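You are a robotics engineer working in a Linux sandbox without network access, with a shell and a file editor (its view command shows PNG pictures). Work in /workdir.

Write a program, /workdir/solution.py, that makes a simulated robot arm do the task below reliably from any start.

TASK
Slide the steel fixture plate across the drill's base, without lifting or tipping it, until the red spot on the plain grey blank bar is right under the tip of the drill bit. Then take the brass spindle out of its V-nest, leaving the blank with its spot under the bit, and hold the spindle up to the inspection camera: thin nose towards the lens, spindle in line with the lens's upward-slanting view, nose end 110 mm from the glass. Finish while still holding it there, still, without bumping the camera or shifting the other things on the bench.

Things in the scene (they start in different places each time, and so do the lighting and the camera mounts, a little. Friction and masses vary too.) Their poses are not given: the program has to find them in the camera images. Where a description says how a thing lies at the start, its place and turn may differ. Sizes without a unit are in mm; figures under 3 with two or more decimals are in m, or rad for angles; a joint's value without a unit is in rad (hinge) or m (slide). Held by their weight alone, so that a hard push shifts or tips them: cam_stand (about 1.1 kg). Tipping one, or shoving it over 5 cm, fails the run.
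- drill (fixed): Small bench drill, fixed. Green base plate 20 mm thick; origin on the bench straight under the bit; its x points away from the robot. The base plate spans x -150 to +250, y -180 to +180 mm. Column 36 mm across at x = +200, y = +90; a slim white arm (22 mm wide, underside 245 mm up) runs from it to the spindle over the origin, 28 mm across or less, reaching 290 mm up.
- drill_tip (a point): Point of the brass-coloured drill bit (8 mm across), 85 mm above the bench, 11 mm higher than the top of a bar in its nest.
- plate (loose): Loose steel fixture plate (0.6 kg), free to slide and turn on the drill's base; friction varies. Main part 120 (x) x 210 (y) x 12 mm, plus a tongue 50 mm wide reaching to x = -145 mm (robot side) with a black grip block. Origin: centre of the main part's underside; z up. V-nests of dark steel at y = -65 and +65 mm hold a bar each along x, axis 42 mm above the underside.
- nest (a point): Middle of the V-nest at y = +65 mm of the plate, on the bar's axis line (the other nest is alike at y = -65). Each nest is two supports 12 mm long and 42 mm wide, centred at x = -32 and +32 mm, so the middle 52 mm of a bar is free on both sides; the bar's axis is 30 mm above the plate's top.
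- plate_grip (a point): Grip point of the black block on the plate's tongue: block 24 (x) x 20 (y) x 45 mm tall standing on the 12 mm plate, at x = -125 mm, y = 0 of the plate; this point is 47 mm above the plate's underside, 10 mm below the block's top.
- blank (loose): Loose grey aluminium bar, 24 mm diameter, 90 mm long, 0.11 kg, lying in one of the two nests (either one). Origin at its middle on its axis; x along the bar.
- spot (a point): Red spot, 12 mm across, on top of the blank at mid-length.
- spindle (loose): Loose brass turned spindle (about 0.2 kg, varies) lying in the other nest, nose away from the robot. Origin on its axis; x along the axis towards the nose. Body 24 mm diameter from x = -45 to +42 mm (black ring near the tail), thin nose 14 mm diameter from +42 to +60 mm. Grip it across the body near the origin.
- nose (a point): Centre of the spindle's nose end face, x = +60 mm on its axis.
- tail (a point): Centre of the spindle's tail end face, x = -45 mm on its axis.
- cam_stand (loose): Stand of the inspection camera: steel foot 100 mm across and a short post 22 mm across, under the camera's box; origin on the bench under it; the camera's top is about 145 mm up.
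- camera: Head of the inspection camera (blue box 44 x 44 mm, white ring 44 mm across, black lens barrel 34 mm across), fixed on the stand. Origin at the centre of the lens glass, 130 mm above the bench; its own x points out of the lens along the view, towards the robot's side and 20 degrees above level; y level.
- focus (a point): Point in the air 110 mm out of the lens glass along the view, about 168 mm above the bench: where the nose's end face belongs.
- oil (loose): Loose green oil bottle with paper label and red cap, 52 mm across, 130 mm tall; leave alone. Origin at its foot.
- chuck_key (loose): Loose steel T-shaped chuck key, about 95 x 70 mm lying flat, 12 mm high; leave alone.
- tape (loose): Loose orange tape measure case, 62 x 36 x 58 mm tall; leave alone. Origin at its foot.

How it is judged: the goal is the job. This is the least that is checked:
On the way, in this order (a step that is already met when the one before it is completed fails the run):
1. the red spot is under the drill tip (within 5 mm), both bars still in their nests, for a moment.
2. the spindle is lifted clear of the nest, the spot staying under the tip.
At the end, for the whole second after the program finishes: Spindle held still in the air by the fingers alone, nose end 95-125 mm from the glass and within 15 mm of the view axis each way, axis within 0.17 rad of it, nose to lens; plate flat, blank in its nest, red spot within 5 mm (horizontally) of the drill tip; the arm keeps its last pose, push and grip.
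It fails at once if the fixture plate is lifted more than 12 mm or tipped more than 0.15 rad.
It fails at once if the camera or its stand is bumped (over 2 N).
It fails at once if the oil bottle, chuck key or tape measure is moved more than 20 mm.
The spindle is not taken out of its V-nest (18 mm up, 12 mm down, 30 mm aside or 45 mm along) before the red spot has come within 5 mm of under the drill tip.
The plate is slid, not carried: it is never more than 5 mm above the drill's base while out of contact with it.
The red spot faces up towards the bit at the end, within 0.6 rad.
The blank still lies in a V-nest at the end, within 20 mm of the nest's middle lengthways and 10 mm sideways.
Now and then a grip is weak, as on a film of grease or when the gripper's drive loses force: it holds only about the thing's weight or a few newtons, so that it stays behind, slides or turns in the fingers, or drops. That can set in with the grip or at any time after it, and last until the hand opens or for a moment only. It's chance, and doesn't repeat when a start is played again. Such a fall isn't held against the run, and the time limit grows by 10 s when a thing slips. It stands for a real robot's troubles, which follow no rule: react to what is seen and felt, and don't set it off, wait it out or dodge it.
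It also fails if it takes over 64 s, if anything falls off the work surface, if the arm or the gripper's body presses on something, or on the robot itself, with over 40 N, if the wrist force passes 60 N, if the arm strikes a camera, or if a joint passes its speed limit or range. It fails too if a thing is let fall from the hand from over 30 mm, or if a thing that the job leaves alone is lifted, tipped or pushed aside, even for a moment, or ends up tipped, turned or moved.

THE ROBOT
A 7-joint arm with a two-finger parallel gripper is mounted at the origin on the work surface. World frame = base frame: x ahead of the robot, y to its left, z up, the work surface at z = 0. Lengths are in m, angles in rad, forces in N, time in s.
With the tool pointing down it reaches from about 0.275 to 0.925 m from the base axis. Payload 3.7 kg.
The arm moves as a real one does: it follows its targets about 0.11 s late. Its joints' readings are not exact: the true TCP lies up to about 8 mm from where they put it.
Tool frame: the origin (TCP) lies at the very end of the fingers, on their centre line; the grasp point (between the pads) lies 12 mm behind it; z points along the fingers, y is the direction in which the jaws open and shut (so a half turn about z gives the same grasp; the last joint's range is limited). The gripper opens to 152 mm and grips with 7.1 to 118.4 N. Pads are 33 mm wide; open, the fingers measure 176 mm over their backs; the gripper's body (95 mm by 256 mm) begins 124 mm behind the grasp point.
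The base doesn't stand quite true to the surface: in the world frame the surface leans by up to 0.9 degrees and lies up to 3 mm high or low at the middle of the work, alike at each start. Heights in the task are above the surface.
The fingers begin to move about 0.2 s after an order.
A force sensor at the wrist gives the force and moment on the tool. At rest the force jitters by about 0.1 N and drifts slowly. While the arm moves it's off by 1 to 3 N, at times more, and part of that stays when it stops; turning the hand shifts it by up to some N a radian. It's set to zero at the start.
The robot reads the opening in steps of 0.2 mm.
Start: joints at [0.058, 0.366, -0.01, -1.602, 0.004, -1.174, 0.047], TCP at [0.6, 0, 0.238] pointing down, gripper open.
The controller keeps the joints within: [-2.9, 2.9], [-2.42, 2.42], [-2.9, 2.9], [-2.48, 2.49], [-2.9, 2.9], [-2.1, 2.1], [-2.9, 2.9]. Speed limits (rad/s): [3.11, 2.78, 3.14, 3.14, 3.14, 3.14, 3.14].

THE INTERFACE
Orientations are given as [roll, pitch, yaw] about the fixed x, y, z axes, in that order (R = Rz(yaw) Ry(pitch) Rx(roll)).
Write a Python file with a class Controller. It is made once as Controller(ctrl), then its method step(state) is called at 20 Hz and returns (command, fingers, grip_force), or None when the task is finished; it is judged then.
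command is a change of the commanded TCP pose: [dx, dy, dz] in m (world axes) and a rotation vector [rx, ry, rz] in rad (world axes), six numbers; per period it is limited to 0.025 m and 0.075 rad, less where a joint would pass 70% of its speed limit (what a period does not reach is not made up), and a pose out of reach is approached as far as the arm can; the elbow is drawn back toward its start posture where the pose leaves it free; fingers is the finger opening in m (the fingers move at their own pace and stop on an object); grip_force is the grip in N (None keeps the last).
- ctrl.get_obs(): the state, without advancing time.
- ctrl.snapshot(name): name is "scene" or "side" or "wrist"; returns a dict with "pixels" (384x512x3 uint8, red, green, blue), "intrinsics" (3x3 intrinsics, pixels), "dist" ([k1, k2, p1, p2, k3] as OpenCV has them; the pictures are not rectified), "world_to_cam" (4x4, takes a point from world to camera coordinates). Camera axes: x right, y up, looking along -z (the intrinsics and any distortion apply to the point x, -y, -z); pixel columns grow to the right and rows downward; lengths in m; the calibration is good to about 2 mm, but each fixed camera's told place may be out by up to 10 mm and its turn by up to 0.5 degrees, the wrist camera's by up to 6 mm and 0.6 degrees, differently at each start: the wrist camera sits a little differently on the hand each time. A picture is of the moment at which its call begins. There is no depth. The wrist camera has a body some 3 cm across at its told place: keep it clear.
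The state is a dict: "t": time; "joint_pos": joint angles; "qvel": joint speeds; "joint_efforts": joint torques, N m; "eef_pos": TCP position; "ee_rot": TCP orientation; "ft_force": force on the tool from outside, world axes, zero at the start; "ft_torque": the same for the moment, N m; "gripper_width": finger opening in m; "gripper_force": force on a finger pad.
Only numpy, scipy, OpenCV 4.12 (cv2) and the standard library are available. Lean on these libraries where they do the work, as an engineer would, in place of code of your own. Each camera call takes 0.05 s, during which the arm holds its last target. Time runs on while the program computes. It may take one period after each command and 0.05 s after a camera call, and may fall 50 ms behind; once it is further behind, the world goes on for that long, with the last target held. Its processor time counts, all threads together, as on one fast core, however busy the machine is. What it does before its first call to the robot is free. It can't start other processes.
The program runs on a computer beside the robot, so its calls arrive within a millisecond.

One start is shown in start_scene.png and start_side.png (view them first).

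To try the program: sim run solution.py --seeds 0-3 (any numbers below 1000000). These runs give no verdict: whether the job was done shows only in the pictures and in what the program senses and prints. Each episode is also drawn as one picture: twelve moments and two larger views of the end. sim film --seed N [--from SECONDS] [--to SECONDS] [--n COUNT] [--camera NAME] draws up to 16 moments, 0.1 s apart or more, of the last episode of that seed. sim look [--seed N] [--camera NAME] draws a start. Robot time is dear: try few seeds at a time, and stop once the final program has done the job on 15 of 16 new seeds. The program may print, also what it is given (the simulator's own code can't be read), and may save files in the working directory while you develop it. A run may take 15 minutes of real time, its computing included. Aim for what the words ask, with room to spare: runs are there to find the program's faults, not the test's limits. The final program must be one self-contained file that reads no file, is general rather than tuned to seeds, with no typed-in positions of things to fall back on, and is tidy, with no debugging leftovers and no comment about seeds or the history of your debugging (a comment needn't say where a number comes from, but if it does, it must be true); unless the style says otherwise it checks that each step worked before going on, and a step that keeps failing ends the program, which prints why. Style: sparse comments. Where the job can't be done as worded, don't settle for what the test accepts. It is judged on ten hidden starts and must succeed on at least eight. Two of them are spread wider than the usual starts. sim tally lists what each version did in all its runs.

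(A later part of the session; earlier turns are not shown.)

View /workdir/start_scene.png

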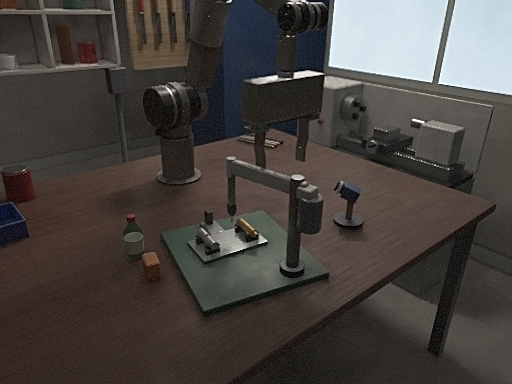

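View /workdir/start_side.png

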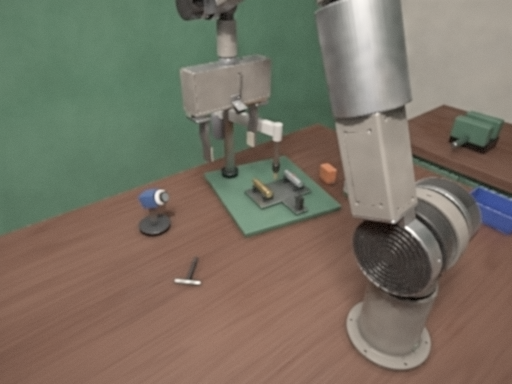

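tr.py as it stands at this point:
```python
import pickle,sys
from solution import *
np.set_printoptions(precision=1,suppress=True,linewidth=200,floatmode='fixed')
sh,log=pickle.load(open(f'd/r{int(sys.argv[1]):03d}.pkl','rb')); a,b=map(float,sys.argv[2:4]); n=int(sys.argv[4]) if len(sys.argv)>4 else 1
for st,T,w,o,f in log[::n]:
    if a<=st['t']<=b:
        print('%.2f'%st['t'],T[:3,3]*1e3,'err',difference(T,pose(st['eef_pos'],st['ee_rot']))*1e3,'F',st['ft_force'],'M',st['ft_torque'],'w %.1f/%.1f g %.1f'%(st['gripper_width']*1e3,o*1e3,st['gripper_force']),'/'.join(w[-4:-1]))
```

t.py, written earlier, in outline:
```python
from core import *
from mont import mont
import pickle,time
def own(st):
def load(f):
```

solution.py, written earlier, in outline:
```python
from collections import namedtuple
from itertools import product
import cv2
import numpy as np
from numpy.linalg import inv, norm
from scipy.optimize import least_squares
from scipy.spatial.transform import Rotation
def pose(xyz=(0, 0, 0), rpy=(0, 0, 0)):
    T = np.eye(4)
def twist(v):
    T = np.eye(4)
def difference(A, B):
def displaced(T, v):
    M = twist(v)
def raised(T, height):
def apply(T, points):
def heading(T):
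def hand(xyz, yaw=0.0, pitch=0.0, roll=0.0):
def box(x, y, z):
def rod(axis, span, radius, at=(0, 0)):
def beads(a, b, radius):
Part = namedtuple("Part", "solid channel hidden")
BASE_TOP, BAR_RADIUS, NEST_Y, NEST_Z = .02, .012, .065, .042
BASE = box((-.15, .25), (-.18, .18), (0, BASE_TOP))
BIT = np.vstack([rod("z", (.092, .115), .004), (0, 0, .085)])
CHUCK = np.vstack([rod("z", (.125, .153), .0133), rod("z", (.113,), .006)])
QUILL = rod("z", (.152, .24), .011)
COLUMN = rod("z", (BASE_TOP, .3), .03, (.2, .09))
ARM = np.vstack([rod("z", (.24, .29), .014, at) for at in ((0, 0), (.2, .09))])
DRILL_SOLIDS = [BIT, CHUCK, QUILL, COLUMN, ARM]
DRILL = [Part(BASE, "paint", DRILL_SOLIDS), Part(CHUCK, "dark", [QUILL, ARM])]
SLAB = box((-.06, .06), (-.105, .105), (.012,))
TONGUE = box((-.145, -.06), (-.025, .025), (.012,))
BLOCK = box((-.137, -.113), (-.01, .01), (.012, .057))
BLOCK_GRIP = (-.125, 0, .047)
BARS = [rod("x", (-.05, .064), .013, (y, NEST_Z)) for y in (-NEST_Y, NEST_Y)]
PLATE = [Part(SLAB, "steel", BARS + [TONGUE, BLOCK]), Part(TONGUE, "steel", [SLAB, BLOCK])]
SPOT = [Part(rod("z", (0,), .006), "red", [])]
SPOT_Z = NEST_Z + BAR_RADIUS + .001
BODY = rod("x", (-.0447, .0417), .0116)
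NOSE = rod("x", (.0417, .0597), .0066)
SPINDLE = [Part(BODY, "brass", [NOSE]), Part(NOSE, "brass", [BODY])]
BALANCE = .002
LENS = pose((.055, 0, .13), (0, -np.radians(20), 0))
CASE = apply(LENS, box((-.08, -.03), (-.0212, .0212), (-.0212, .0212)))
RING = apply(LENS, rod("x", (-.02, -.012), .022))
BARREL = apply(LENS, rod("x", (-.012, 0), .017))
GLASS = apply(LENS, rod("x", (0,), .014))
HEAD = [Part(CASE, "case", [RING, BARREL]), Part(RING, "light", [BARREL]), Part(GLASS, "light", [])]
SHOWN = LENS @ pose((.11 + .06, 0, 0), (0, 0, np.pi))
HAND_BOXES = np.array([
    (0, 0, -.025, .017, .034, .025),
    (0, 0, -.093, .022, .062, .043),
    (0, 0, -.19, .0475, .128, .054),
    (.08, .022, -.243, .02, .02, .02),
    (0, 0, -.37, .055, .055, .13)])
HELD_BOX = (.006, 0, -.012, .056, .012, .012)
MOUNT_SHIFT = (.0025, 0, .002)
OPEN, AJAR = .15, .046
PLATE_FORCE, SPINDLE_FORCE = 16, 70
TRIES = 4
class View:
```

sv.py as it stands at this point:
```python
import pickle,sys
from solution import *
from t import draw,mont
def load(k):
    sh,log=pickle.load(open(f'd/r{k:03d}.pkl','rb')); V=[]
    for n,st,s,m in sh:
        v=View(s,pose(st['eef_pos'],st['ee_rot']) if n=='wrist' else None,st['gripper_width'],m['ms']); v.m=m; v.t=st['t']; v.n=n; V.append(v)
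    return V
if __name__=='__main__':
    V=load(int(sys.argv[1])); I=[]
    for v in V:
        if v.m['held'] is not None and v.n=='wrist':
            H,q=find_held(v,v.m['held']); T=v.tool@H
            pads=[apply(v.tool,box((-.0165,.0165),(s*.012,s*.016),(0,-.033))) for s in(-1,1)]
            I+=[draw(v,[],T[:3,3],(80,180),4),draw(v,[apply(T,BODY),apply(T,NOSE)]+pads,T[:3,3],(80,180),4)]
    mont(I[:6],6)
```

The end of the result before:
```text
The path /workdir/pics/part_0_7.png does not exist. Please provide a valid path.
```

```bash
cd /workdir; sed -i "s/st\['gripper_width'\],m\['ms'\])/st['gripper_width'],m['ms'] if np.ndim(m['ms']) else (0,m['ms'],0))/" sv.py; python3 - <<'E'
from sv import *
V=load(3);I=[]
for v in V:
    if v.n=='wrist' and (27<v.t<28 or 47<v.t<48):
        N=v.m['drill']@v.m['plate']@pose((0,.065,.042))
        I.append(draw(v,[apply(N,box((s*.026,s*.038),(-.021,.021),(0,))) for s in(-1,1)]+[apply(v.tool,box((-.0165,.0165),(s*.023,),(0,-.043))) for s in(-1,1)],apply(v.tool,(0.0,0,.03)),(160,150),5))
        print((inv(N)@v.m['spindle'])[:3,3], fit:=v.fit([(SPINDLE,N,(.01,.001,.0005,0,0,.01))],(12,6,3,2))[0][0][:3,3]-N[:3,3])
V=load(1)
v=V[-1];N=v.m['drill']@v.m['plate']@pose((0,.065,.042))
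for v in V[-2:]:
    I.append(draw(v,[],apply(v.tool if v.tool is not None else V[-3].tool,(0,0,0)),(80,75),10))
mont(I,2)
E
python3 tr.py 3 16.7 18.3 2
```

View /workdir/m.png

View /workdir/pics/part_1_7.png

```text
[ 0. -0. -0.] [ 0.0047 -0.0001 -0.0001]
[0.0065 0.     0.    ] [-0.0023  0.0002 -0.0001]
16.78 [472.1  64.3  49.2] err [ -3.9  -4.9  -1.1   0.1   2.7 -14.9] F [-1.1 -3.3 11.5] M [-1.0  0.1 -0.5] w 19.9/46.0 g 16.0 release/set_fingers/wait
16.93 [472.1  64.3  49.2] err [ -3.9  -4.8  -1.1   0.0   2.7 -14.6] F [-1.1 -3.4 11.9] M [-1.0  0.1 -0.4] w 19.9/46.0 g 16.0 release/set_fingers/wait
17.03 [472.1  64.3  49.2] err [ -3.8  -4.7  -1.1   0.0   2.7 -14.4] F [-1.1 -3.4 11.9] M [-1.0  0.1 -0.4] w 19.9/46.0 g 16.0 release/set_fingers/wait
17.13 [472.1  64.3  49.2] err [ -4.1  -4.4  -1.4  -0.2   3.5 -13.6] F [ 0.1 -1.3  0.5] M [-0.1  0.4 -0.0] w 33.9/46.0 g 0.0 release/set_fingers/wait
17.23 [472.1  64.3  49.2] err [ -4.3  -3.0  -1.6   0.3   4.8 -11.2] F [ 0.2 -0.3 -0.0] M [ 0.0  0.5 -0.0] w 44.5/46.0 g 0.0 release/set_fingers/wait
17.33 [472.1  64.3  49.2] err [-2.7 -1.4 -1.2  0.6  3.1 -7.1] F [ 0.2 -0.1  0.6] M [0.1 0.4 0.0] w 45.9/46.0 g 0.0 release/set_fingers/wait
17.43 [472.1  64.3  49.6] err [-1.9 -0.8 -1.3  0.2  2.2 -3.9] F [-0.1 -0.1  0.0] M [0.0 0.4 0.0] w 45.9/46.0 g 0.0 job/align_plate/move
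17.53 [472.1  64.3  57.3] err [-1.7 -0.5 -8.9 -0.2  2.6 -2.3] F [-0.0 -0.4 -0.3] M [ 0.0  0.4 -0.0] w 46.1/46.0 g 0.0 job/align_plate/move
17.63 [472.1  64.3  74.2] err [ -3.9   0.1 -25.2  -3.3  10.7   2.8] F [-0.5 -1.1 -2.3] M [-0.0  0.5 -0.0] w 46.1/46.0 g 0.0 job/align_plate/move
17.73 [472.1  64.3  91.0] err [ -5.4   2.1 -32.4  -4.8  17.2   8.5] F [ 0.4  0.7 -2.9] M [0.1 0.5 0.0] w 46.1/46.0 g 0.0 job/align_plate/move
17.83 [472.1  64.3  98.8] err [ -4.0   2.8 -22.0  -3.9  13.8   9.3] F [-0.6 -0.2 -0.4] M [0.0 0.4 0.0] w 46.1/46.0 g 0.0 job/align_plate/move
17.93 [472.1  64.3  99.2] err [-2.1  3.3 -7.8 -1.6  7.5  9.1] F [ 0.2 -0.9  1.7] M [0.1 0.4 0.0] w 46.1/46.0 g 0.0 align_plate/settle/wait
18.03 [472.1  64.3  99.2] err [-1.5  2.6 -2.6 -0.6  4.5  6.7] F [0.4 0.0 1.4] M [0.0 0.4 0.0] w 46.1/46.0 g 0.0 align_plate/settle/wait
18.13 [472.1  64.3  99.2] err [-2.0  1.9 -2.4 -1.4  5.3  5.2] F [-0.2 -0.5 -0.2] M [0.0 0.4 0.0] w 46.1/46.0 g 0.0 align_plate/settle/wait
18.23 [471.7  63.8  98.6] err [-1.5  2.2 -1.7 -1.9  5.4  6.9] F [-0.4 -0.4 -0.2] M [0.0 0.4 0.0] w 46.1/46.0 g 0.0 align_plate/travel/move
```

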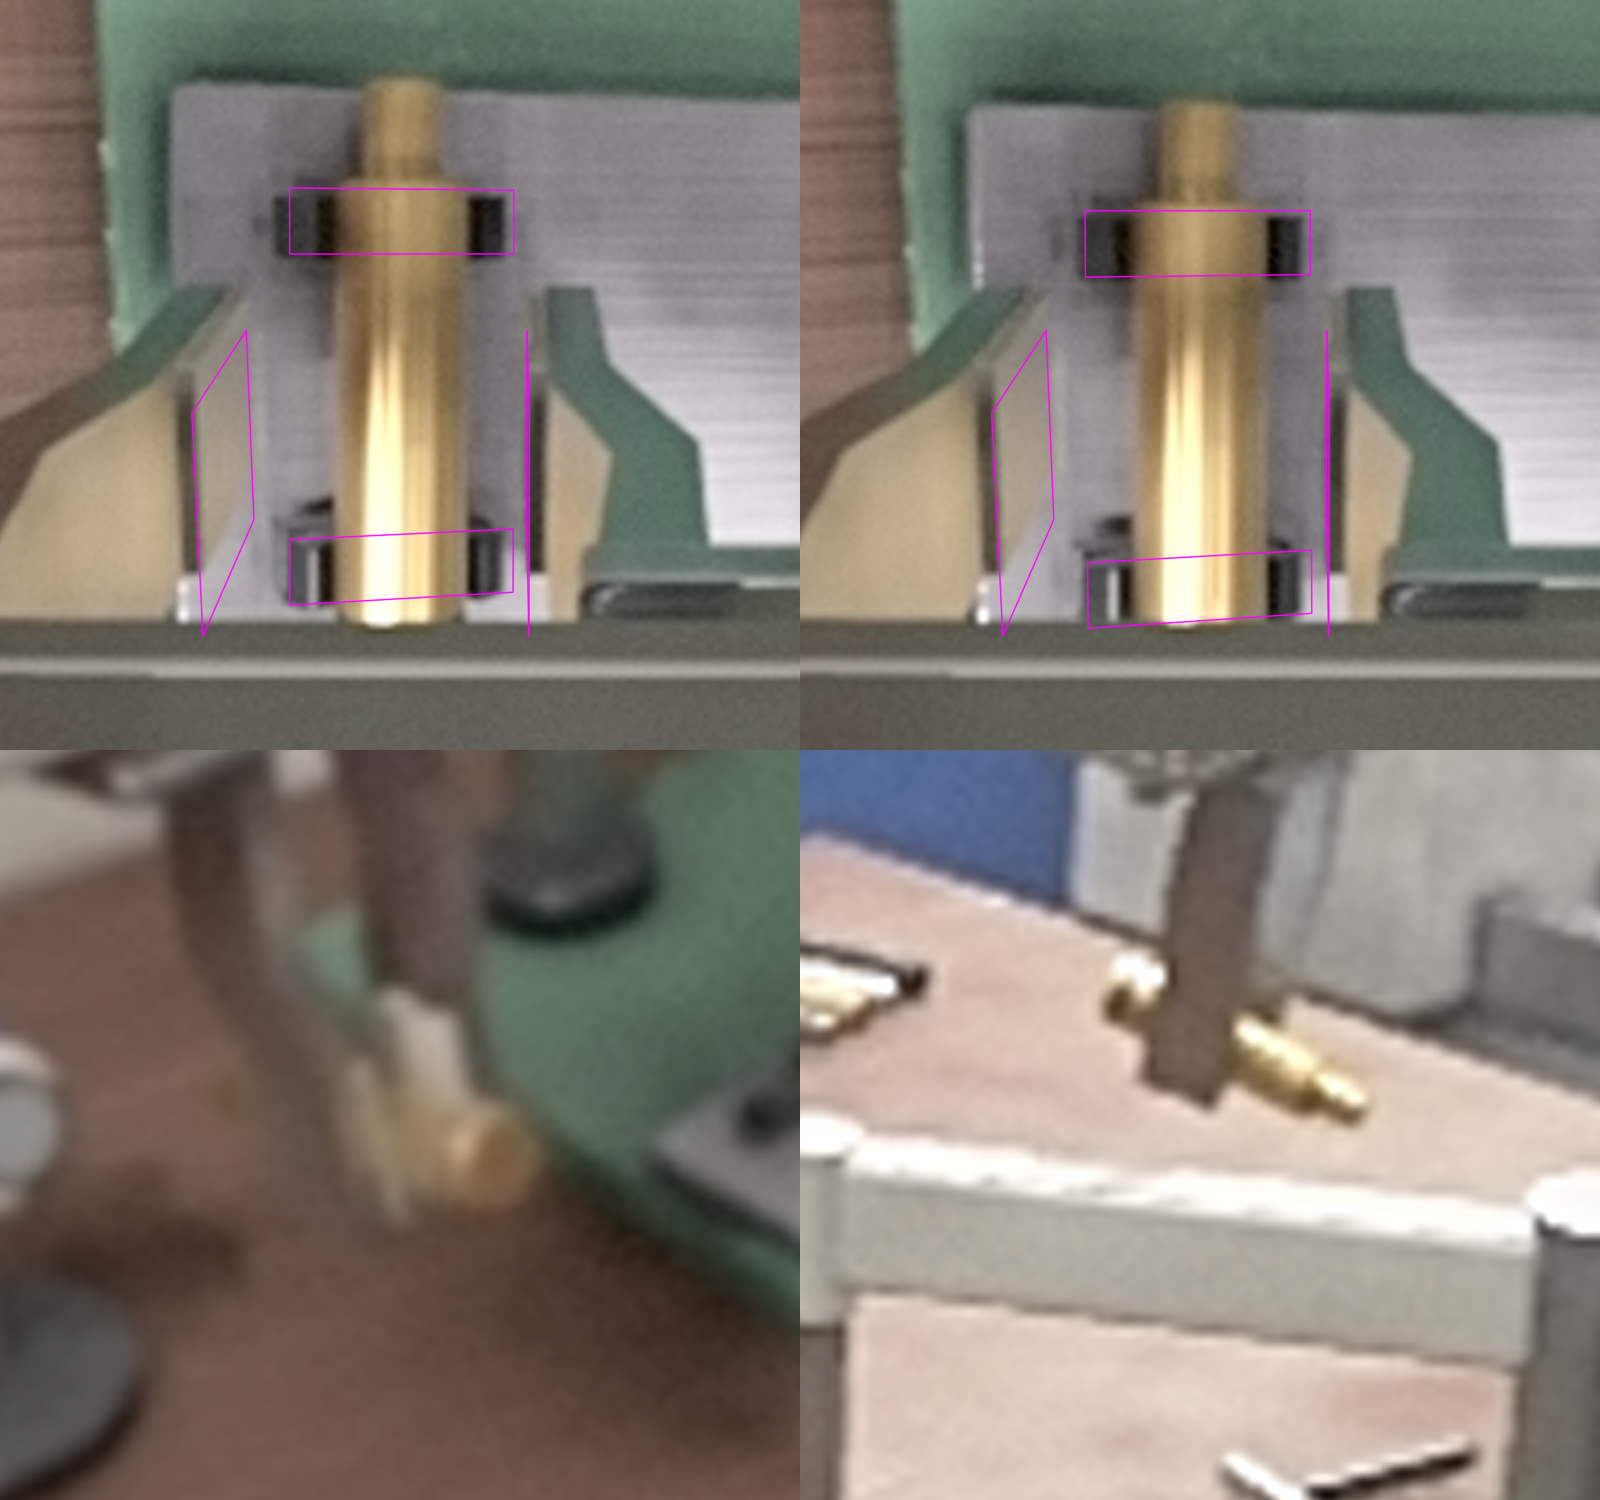

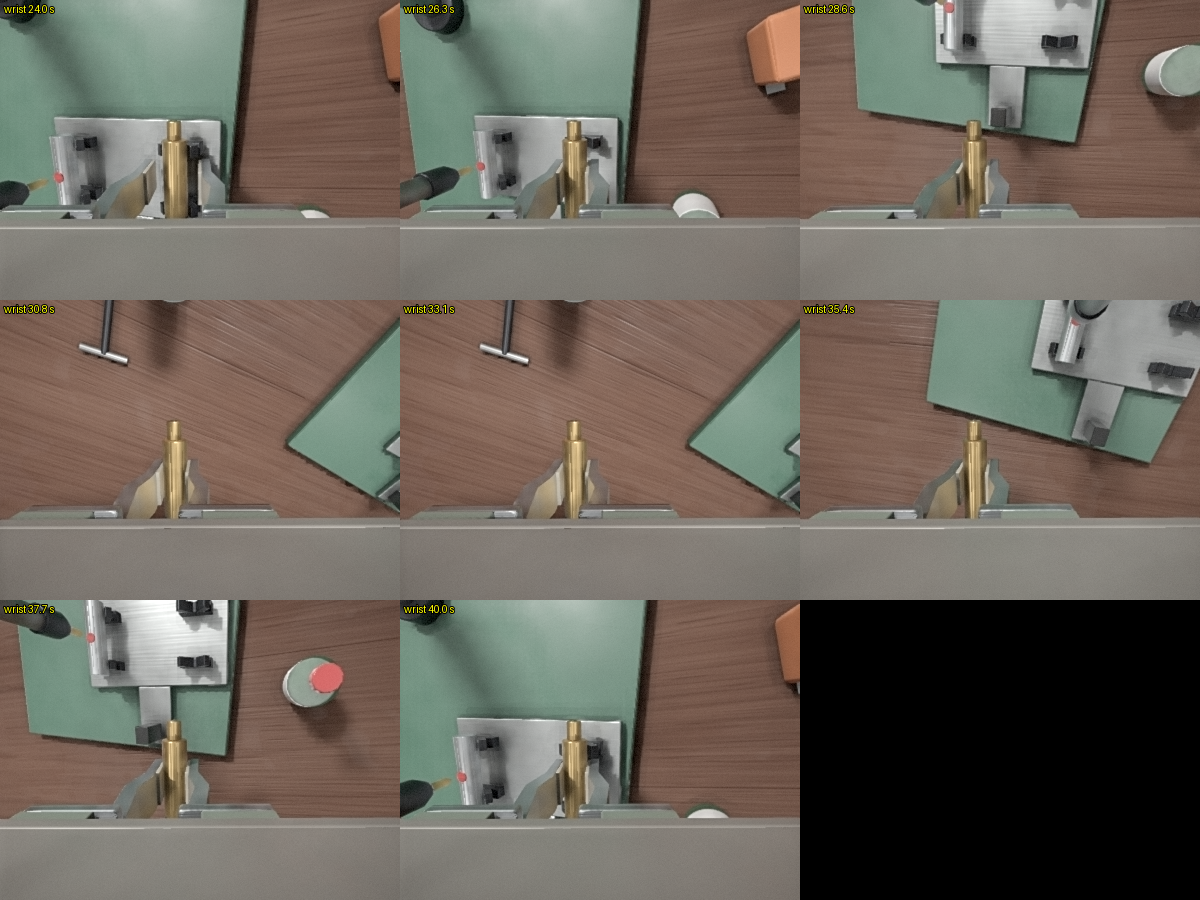

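```bash
cd /workdir; cat > t8.py <<'E'
from solution import *
from t import draw,mont
import pickle,time
np.set_printoptions(precision=1,suppress=True)
def load(f):
    L=pickle.load(open(f,'rb'))
    if 'r0' in f: L=L[0]
    return [View(l[2],pose(l[1]['eef_pos'],l[1]['ee_rot']),l[1]['gripper_width']) for l in L if l[0]=='wrist' and l[1]['gripper_width']>.149][:5]
def find_pads(views,half):
    view=views[0]
    tensor=0
    for v in views:
        gx,gy=(cv2.Sobel(v.rgb,-1,*d,scale=1/8) for d in((1,0),(0,1)))
        t=np.dstack([(gx*gx).sum(2),2*(gx*gy).sum(2),(gy*gy).sum(2)])
        tensor=tensor+t/(t[...,:1]+t[...,2:]+150)
    pts=[];nor=[]
    W=.016
    for s in(-1,1):
        c=[(W,s*(half+.011),-.03),(W,s*(half+.011),0),(W,s*half,0),(-W,s*half,0),(-W,s*half,-.04)]
        for a,b,n in((c[1],c[2],10),(c[2],c[3],16),(c[3],c[4],14),(c[2],(W,s*half,-.04),8)):
            p=np.linspace(a,b,n+2)[1:-1]; d=np.diff(view.project(apply(view.tool,[a,b])),axis=0)[0]; d/=norm(d)
            pts.append(p);nor+= [(d[1]**2,-d[0]*d[1],d[0]**2)]*n
    pts=np.vstack(pts);nor=np.array(nor);best=np.zeros(3)
    for step,n in((.001,9),(.00025,4)):
        sh=best+box(*[np.arange(-n,n+1)*step]*3)
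        sc=(view.sample(tensor,view.project(apply(view.tool,sh[:,None]+pts)))*nor).sum(2).mean(1)/len(views)
        best=sh[sc.argmax()]
    return best,sc.max(),pts,tensor
I=[]
for f in [f'd/b{k}.pkl' for k in range(6)]+[f'd/a{k}.pkl' for k in (1,4,5)]+['d/r001.pkl','d/r002.pkl','d/r003.pkl']:
    V=load(f);t=time.time();b,q,pts,T=find_pads(V,V[0].own and (.076 if 'r0' not in f else .075)); print(f,len(V),b*1e3,round(q,2),round(time.time()-t,2),[find_pads(V[i:i+2],.076)[0]*1e3 for i in range(len(V)-1)])
    v=V[0]; v.rgb=np.dstack([np.clip((T[...,0]+T[...,2])/len(V)*350,0,255)]*3)
    for s in(-1,1): I.append(draw(v,[],apply(v.tool,(0,s*.075,-.02)),(64,84),5,apply(v.tool,pts[::2]+b)))
mont(I,6)
E
python3 t8.py
```

View /workdir/m.png

```text
d/b0.pkl 5 [-3.3  0.2 -3.5] 0.55 0.13 [array([-3.3,  0.2, -3.5]), array([-3.5,  0.5, -3. ]), array([-2.8,  0.2, -3.5]), array([-2.5,  0.2, -3.5])]
d/b1.pkl 5 [-4.2  0.2  0. ] 0.75 0.09 [array([-4.2,  0.2,  0.2]), array([-4.2,  0.2,  0. ]), array([-4.2,  0.2,  0. ]), array([-4.2,  0.2,  0. ])]
d/b2.pkl 5 [-0.2 -1.2 -4. ] 0.69 0.09 [array([ 0.2, -1.2, -4.2]), array([ 0.5, -1. , -5. ]), array([ 0.5, -1.2, -5. ]), array([-0.2, -1.2, -4.5])]
d/b3.pkl 5 [-0.2  0.8 -6.5] 0.51 0.09 [array([ 0. ,  0.8, -6.5]), array([ 0. ,  0.8, -6.5]), array([-0.2,  0.8, -6.5]), array([-0.5,  0.5, -6. ])]
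d/b4.pkl 5 [-1.  -2.3 -2.5] 0.63 0.09 [array([-1. , -2.5, -2.3]), array([-1.2, -2. , -2.5]), array([-1.5, -2. , -2.8]), array([-1. , -2.3, -2.5])]
d/b5.pkl 5 [-1.8 -2.5 -2.5] 0.51 0.09 [array([-1.2, -2.3, -2.5]), array([-1.8, -2.5, -2.3]), array([-1.8, -2.5, -2.5]), array([-2. , -2.3, -2. ])]
d/a1.pkl 3 [-2.  -5.  -3.3] 0.69 0.07 [array([-2. , -5. , -3.3]), array([-2.3, -5.2, -3. ])]
d/a4.pkl 3 [ 1.  -0.5  2.8] 0.66 0.07 [array([ 1. , -0.5,  2.8]), array([ 1. , -0.5,  3. ])]
d/a5.pkl 3 [ 5.2  0.2 -0.8] 0.62 0.08 [array([5. , 0.2, 0.2]), array([ 5.2,  0.2, -0.8])]
d/r001.pkl 4 [-3.3  0.2 -3.5] 0.66 0.09 [array([-4.2,  0. ,  0. ]), array([-4.2,  0. ,  0. ]), array([-4.2,  0. ,  0. ])]
d/r002.pkl 4 [-4.2  0.2  0. ] 0.68 0.1 [array([-5.2,  0. ,  3.5]), array([-5.2,  0. ,  3.5]), array([-5.2,  0. ,  3.5])]
d/r003.pkl 4 [5.  0.8 0.5] 0.62 0.09 [array([4.2, 0.8, 3.5]), array([4. , 0.5, 4.2]), array([3.8, 0.2, 4.2])]
```

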